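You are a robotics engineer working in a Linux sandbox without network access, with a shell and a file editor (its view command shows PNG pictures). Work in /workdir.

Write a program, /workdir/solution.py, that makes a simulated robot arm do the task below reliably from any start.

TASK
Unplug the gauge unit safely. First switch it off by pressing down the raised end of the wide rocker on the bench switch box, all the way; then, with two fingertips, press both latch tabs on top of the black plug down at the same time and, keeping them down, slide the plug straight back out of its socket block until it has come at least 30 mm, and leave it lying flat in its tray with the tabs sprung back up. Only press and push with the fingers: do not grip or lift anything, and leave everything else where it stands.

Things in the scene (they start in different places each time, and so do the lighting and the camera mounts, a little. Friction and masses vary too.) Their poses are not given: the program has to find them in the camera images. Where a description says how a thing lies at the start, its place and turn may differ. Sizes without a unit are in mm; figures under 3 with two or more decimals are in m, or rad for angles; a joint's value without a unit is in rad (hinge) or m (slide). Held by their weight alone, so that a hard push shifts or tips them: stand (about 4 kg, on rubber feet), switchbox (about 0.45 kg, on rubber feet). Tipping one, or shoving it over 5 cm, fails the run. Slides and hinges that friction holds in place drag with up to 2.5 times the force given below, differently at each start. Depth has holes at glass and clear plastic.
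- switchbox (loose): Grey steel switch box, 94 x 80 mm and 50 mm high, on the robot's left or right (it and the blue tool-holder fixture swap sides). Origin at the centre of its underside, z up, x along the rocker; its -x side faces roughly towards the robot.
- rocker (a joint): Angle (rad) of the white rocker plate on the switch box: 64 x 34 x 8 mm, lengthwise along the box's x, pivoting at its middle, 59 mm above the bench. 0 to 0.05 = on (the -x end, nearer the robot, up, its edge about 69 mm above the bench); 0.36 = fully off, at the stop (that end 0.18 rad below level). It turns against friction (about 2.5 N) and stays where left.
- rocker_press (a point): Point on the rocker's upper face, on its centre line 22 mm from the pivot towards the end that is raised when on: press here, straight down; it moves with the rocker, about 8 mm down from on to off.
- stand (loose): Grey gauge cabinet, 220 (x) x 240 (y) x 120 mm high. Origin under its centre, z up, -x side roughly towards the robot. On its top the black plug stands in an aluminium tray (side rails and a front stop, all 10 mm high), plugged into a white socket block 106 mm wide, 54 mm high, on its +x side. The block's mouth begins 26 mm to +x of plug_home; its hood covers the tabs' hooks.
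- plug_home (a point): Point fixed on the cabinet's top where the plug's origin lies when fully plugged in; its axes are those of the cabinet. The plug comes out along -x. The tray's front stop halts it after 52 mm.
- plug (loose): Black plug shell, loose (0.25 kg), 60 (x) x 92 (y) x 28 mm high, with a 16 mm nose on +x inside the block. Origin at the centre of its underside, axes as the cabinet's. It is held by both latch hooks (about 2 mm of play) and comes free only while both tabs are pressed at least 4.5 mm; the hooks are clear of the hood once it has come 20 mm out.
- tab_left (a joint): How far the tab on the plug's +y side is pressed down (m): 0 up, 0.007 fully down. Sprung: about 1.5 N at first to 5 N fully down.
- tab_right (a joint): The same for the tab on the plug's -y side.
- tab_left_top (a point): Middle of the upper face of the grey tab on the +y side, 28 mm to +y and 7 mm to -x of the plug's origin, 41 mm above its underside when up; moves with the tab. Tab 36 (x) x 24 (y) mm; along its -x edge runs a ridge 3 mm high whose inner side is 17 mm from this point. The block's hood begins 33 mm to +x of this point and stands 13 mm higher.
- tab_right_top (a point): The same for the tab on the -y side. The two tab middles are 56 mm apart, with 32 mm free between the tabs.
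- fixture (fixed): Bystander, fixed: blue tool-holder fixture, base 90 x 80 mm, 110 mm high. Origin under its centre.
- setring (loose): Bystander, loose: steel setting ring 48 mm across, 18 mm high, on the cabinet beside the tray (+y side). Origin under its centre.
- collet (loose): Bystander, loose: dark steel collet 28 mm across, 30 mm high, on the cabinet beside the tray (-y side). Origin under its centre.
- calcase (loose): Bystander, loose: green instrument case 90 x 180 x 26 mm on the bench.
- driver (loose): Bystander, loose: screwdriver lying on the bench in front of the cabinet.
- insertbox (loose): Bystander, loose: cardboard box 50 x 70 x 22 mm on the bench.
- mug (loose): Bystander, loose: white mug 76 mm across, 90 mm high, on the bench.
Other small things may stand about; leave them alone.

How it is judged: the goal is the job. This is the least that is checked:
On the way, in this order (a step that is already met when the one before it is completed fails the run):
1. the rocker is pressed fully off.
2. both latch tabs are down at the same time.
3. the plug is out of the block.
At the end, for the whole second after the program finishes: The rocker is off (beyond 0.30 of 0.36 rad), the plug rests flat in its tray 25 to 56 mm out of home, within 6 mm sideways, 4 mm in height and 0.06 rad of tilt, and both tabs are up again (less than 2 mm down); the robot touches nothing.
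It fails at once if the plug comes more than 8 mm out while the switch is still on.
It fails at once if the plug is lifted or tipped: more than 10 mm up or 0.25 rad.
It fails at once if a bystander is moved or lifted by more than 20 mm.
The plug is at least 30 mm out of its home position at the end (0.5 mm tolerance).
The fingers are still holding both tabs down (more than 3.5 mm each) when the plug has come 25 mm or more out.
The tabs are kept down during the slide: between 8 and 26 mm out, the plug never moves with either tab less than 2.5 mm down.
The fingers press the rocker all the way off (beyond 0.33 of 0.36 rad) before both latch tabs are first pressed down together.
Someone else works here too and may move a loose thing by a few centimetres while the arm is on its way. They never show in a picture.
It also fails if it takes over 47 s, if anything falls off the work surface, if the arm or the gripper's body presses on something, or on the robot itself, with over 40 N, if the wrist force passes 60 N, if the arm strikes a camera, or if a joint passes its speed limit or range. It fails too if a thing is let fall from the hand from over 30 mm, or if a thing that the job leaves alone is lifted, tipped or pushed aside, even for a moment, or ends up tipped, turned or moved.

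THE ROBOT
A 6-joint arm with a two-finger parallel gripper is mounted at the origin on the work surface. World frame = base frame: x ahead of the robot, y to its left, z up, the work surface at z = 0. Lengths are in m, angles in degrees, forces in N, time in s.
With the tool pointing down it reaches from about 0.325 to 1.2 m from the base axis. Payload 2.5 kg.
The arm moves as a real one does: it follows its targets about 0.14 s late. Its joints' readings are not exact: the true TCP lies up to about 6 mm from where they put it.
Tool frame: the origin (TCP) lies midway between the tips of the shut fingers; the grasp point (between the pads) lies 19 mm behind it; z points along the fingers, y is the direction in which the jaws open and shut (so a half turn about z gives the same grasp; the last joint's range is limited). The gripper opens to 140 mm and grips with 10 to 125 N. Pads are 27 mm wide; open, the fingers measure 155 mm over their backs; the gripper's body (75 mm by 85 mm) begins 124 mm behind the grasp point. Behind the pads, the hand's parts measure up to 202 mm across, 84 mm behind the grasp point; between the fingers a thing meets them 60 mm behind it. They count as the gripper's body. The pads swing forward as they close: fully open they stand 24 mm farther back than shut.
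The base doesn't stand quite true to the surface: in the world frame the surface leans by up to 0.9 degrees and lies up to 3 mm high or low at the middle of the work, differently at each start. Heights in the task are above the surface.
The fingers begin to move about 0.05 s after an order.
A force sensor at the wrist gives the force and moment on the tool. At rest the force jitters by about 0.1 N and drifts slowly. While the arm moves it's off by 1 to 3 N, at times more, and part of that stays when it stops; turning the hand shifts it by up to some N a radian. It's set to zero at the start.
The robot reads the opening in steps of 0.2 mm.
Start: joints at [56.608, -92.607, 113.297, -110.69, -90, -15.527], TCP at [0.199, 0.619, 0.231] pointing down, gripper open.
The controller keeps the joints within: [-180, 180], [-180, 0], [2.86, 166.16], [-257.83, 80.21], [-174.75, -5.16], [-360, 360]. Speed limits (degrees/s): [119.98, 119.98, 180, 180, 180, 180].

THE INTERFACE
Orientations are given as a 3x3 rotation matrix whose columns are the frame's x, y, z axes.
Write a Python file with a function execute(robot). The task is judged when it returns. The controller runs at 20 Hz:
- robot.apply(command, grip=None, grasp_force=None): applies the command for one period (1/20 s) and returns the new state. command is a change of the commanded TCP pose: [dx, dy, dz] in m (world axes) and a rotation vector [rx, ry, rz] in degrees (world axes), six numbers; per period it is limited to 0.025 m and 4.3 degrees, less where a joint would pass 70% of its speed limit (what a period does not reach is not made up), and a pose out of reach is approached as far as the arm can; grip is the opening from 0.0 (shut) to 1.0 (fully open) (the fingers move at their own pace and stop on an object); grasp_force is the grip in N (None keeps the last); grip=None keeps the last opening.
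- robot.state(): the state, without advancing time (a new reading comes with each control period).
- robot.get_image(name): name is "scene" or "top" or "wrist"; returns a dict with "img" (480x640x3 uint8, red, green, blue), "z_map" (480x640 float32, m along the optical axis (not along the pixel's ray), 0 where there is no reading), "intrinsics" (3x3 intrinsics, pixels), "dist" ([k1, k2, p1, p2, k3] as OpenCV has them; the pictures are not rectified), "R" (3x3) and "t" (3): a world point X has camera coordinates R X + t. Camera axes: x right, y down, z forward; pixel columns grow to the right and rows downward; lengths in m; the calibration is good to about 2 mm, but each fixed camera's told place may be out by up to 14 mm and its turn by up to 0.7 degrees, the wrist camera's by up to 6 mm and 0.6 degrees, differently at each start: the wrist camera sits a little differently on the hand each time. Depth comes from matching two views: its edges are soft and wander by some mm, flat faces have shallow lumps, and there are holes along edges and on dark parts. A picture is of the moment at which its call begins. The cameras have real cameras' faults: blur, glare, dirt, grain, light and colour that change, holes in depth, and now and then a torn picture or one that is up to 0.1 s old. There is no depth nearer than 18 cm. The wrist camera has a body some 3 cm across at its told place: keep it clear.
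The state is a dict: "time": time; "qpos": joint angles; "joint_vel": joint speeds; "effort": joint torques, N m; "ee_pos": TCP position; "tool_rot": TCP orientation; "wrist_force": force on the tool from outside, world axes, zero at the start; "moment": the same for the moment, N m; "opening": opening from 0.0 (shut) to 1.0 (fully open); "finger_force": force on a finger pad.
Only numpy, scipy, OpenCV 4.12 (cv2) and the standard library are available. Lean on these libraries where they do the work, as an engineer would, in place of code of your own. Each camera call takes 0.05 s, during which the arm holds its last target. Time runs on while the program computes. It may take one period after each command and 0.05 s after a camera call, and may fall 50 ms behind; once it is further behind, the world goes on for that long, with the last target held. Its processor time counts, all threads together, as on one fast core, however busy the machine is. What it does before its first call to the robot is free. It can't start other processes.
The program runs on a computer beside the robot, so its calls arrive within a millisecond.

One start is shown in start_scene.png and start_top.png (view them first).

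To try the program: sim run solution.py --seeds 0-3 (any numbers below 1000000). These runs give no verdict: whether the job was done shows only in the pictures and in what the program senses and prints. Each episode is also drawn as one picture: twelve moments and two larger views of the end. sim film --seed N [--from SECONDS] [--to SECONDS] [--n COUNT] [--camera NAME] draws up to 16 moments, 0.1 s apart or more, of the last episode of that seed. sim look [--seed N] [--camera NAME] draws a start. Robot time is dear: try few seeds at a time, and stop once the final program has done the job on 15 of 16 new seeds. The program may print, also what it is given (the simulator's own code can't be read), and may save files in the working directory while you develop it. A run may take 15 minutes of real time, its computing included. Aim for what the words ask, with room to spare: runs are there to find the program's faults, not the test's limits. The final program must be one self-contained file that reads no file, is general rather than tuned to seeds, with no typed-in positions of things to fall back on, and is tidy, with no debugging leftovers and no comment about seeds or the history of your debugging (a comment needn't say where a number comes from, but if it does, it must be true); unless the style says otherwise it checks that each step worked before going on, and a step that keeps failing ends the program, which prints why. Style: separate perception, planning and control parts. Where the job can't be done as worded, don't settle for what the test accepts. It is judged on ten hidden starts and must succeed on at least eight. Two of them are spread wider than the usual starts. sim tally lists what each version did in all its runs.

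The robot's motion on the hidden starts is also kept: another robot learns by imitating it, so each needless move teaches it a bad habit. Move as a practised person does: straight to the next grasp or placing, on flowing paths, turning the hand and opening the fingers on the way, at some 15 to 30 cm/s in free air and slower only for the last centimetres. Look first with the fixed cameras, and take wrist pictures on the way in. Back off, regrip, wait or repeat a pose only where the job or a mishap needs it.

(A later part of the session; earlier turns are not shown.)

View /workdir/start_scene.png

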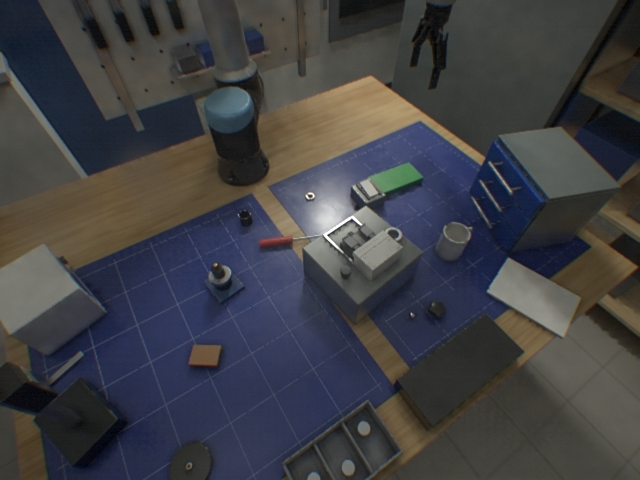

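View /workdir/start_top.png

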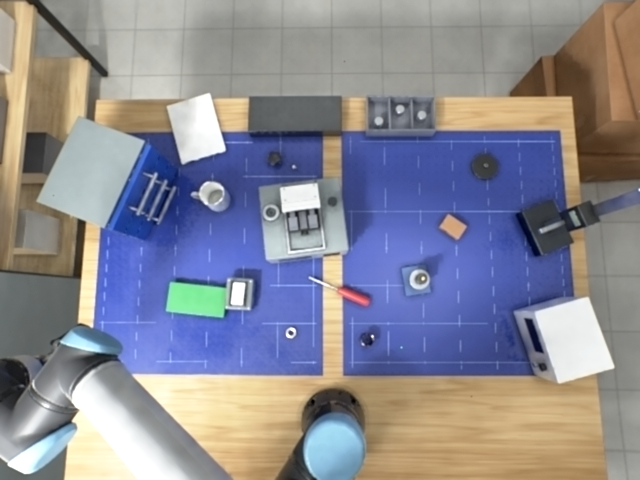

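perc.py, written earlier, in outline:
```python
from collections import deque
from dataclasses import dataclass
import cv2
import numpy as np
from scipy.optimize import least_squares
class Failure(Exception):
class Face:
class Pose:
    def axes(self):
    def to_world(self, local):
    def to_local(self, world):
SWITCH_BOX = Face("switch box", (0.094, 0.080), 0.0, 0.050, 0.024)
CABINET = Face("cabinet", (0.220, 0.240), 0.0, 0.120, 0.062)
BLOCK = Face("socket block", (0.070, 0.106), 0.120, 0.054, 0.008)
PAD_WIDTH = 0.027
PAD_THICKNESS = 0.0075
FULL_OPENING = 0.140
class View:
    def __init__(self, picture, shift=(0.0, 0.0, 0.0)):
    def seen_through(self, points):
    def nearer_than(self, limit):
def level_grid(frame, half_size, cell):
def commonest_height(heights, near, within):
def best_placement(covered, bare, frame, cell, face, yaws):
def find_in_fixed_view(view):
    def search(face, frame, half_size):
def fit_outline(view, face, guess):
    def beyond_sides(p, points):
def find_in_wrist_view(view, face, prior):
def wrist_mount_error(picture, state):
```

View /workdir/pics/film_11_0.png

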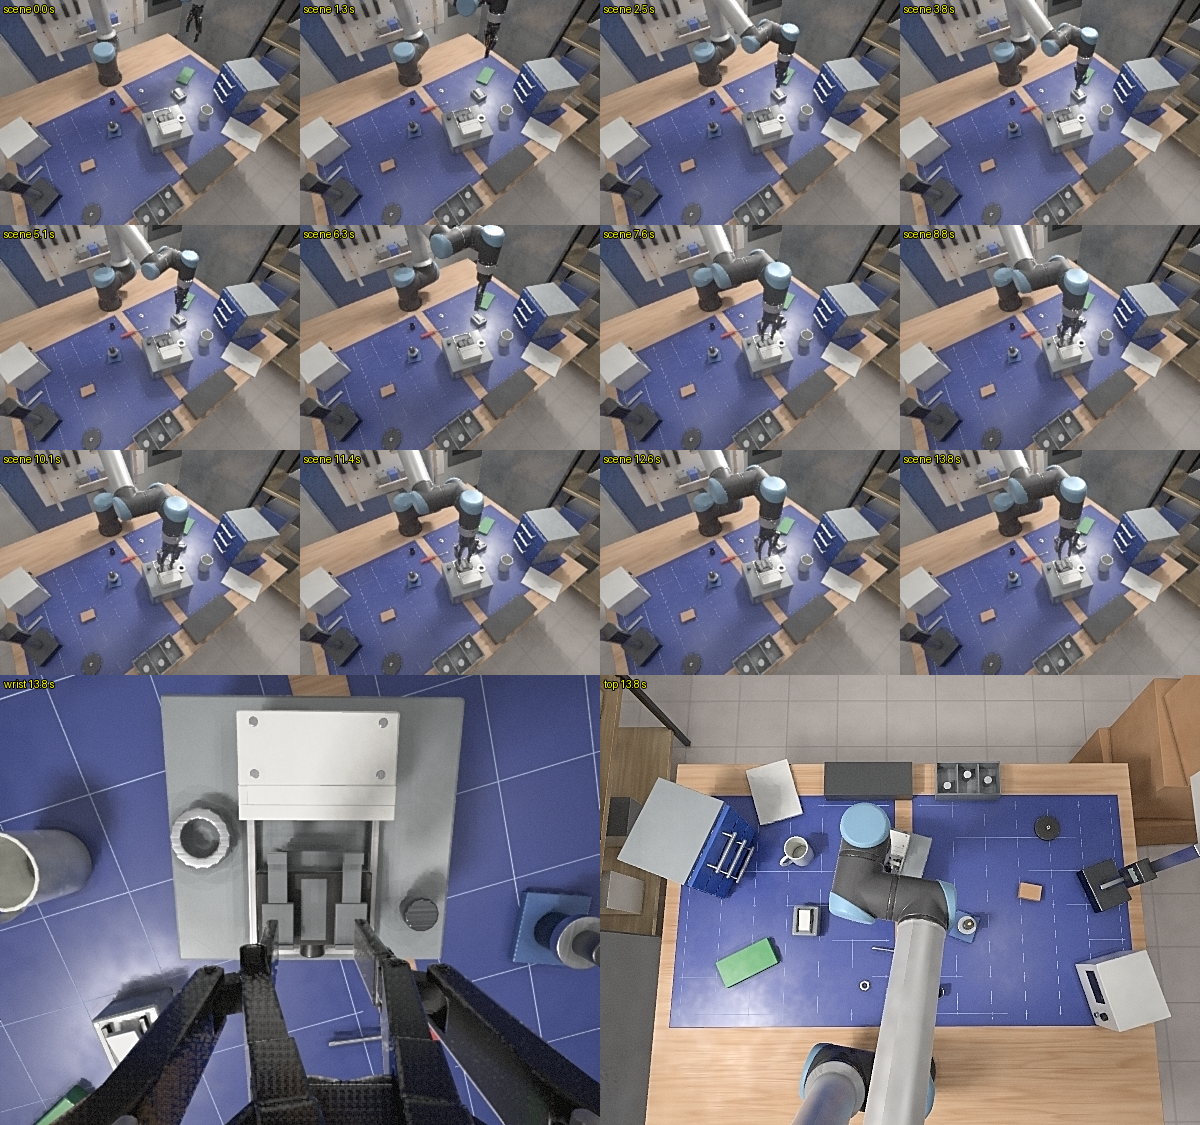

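```bash
cd /workdir; cat > t2.py <<'E'
from perc import *
import pickle,glob
np.set_printoptions(precision=0,suppress=True,linewidth=250)
out=[]
for n in sorted(glob.glob('data/run*')):
    d=pickle.load(open(n,'rb')); box,blk=find_in_fixed_view(View(d['ims'][0][2]))
    e=wrist_mount_error(d['ims'][1][2],d['ims'][1][1]);row=[]
    for tag,s,c in d['ims'][-3:]:
        v=View(c,-s['tool_rot']@e);p=find_in_wrist_view(v,BLOCK,blk) or p
        P=p.to_local(v.nearer_than(1))*1000
        im=np.zeros((120,170),np.float32)-99
        i=(P[:,1]+60).astype(int);j=(P[:,0]+150).astype(int);m=(i>=0)&(i<120)&(j>=0)&(j<170)&(P[:,2]<5)
        np.maximum.at(im,(i[m],j[m]),P[m,2])
        print(im[57:63,30:118:2].max(0));print(im[85:91,30:118:2].max(0))
        im=cv2.resize(cv2.applyColorMap(np.clip((im+58)/60*255,0,255).astype(np.uint8),cv2.COLORMAP_TURBO),None,fx=3,fy=3,interpolation=0)
        im[::30,::2]=255;im[::2,::30]=255
        row.append(im)
    out.append(np.hstack(row))
v=View(d['ims'][0][2]);P=v.nearer_than(3)*1000
im=np.zeros((360,510),np.float32)-99
i=((1100-P[:,0])/3.5).astype(int);j=((900-P[:,1])/3.5).astype(int);m=(i>=0)&(i<360)&(j>=0)&(j<510)
np.maximum.at(im,(i[m],j[m]),P[m,2]);
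for x in range(450,750,25): print(x,[int(P[(abs(P[:,0]-x)<13)&(abs(P[:,1]-y)<13),2].max(initial=-1)) for y in range(400,625,25)])
cv2.imwrite('pics/a.png',np.vstack(out))
E
cat p_head.py p_perc.py | grep -v '#DEV' > perc.py; python3 t2.py
```

View /workdir/pics/a.png

```text
[-99. -99. -99. -99. -99. -99. -99. -99. -99. -29. -28. -28. -28. -29. -27. -26. -24. -24. -23. -23. -23. -23. -23. -24. -24. -23. -23. -23. -24. -23. -23. -23. -24. -23. -24. -23. -24. -23. -23. -24. -24. -21. -10.   1.]
[-52. -52. -52. -51. -51. -52. -51. -52. -51. -49. -99. -41. -99. -99. -23. -18. -11.  -9.  -8. -10. -11. -11. -12. -11. -11. -11. -11. -11. -11. -11. -12. -11. -11. -11. -12. -13. -13. -13. -13. -13. -12. -13.  -6.   1.]
[-23. -23. -23. -23. -23. -23. -23. -23. -22. -23. -22. -23. -23. -23. -23. -22. -23. -23. -24. -24. -23. -23. -23. -24. -25. -32. -33. -32. -32. -32. -32. -32. -51. -52. -51. -52. -52. -52. -52. -52. -52. -53. -52.   2.]
[-99. -99. -99. -99. -99. -99. -99. -99. -99. -99. -99. -99. -11.   1. -20. -19. -19. -20. -19. -20. -20. -20. -20. -20. -20. -20. -19. -20. -15. -15. -14. -14. -23. -51. -52. -52. -52. -52. -52. -53. -52. -52. -52.   0.]
[-23. -23. -22. -23. -23. -24. -23. -23. -22. -22. -23. -23. -21. -23. -23. -23. -23. -23. -23. -23. -23. -24. -25. -30. -33. -32. -32. -33. -31. -32. -32. -47. -52. -52. -53. -52. -53. -52. -52. -53. -52. -52. -53.  -1.]
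[  2.  -9.   1.  -3.  -0.  -2.   3.  -3.   3. -11. -11. -10. -11. -12. -12. -13. -13. -13. -13. -13. -12. -12. -13. -13. -13. -13. -12.  -8.  -8.  -7.  -8.  -8. -52. -53. -52. -52. -51. -52. -52. -51. -53. -52. -52.   1.]
[-99. -99. -54. -54. -52. -99. -46. -40. -99. -30. -29. -30. -29. -29. -29. -26. -24. -25. -24. -24. -25. -24. -24. -24. -24. -24. -23. -25. -24. -24. -23. -24. -25. -24. -24. -25. -23. -24. -24. -24. -24. -20.  -8.   0.]
[-53. -52. -52. -53. -53. -52. -52. -52. -52. -50. -99. -38. -99. -99. -20. -16. -10.  -8. -10. -11. -11. -11. -10. -12. -12. -11. -11. -11. -10. -12. -12. -12. -11. -11. -13. -14. -13. -13. -13. -13. -13. -13.  -7.   2.]
[-24. -24. -24. -25. -24. -24. -25. -24. -25. -24. -24. -24. -23. -24. -24. -24. -24. -23. -24. -24. -24. -24. -25. -25. -28. -33. -33. -32. -33. -33. -33. -32. -36. -54. -54. -53. -53. -53. -53. -52. -53. -52. -53.   1.]
[-99.   3.  -4.   2. -10.  -2.  -1.   2.   2. -11.   1. -99.   5. -20. -21. -20. -20. -20. -21. -20. -20. -20. -21. -20. -20. -20. -20. -21. -17. -15. -15. -15. -16. -53. -53. -53. -52. -52. -53. -52. -52. -52. -28.   2.]
[-25. -24. -23. -24. -24. -24. -24. -24. -24. -24. -24. -24. -24. -24. -24. -25. -24. -24. -25. -25. -24. -25. -25. -31. -32. -33. -33. -32. -33. -33. -33. -38. -53. -53. -53. -53. -53. -53. -53. -53. -53. -53. -51.   1.]
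[-11. -10. -11.  -4. -11.  -5.  -3.  -2. -11. -12. -11. -12. -13. -13. -13. -14. -13. -14. -13. -13. -13. -13. -13. -14. -14. -14. -13.  -9.  -8.  -8.  -8.  -9. -52. -53. -53. -52. -52. -51. -52. -52. -53. -53. -50.   0.]
450 [21, 19, 21, 18, 18, 18, 17, 17, 19]
475 [16, 20, 20, 18, 17, 16, 24, 20, 19]
500 [18, 17, 18, 18, 18, 16, 17, 17, 15]
525 [15, 17, 14, 18, 18, 15, 16, 16, 15]
550 [15, 15, 16, 20, 19, 21, 17, 228, 238]
575 [17, 16, 17, 16, 18, 19, 19, 241, 255]
600 [17, 19, 15, 13, 16, 217, 211, 250, 256]
625 [16, 16, 20, 17, 19, 216, 241, 256, 257]
650 [49, 22, 21, 15, 210, 214, 240, 256, 258]
675 [73, 33, 16, 17, 216, 241, 253, 254, 255]
700 [59, 25, 16, 19, 214, 243, 257, 257, 257]
725 [27, 16, 21, 19, 211, 253, 256, 256, 256]
```

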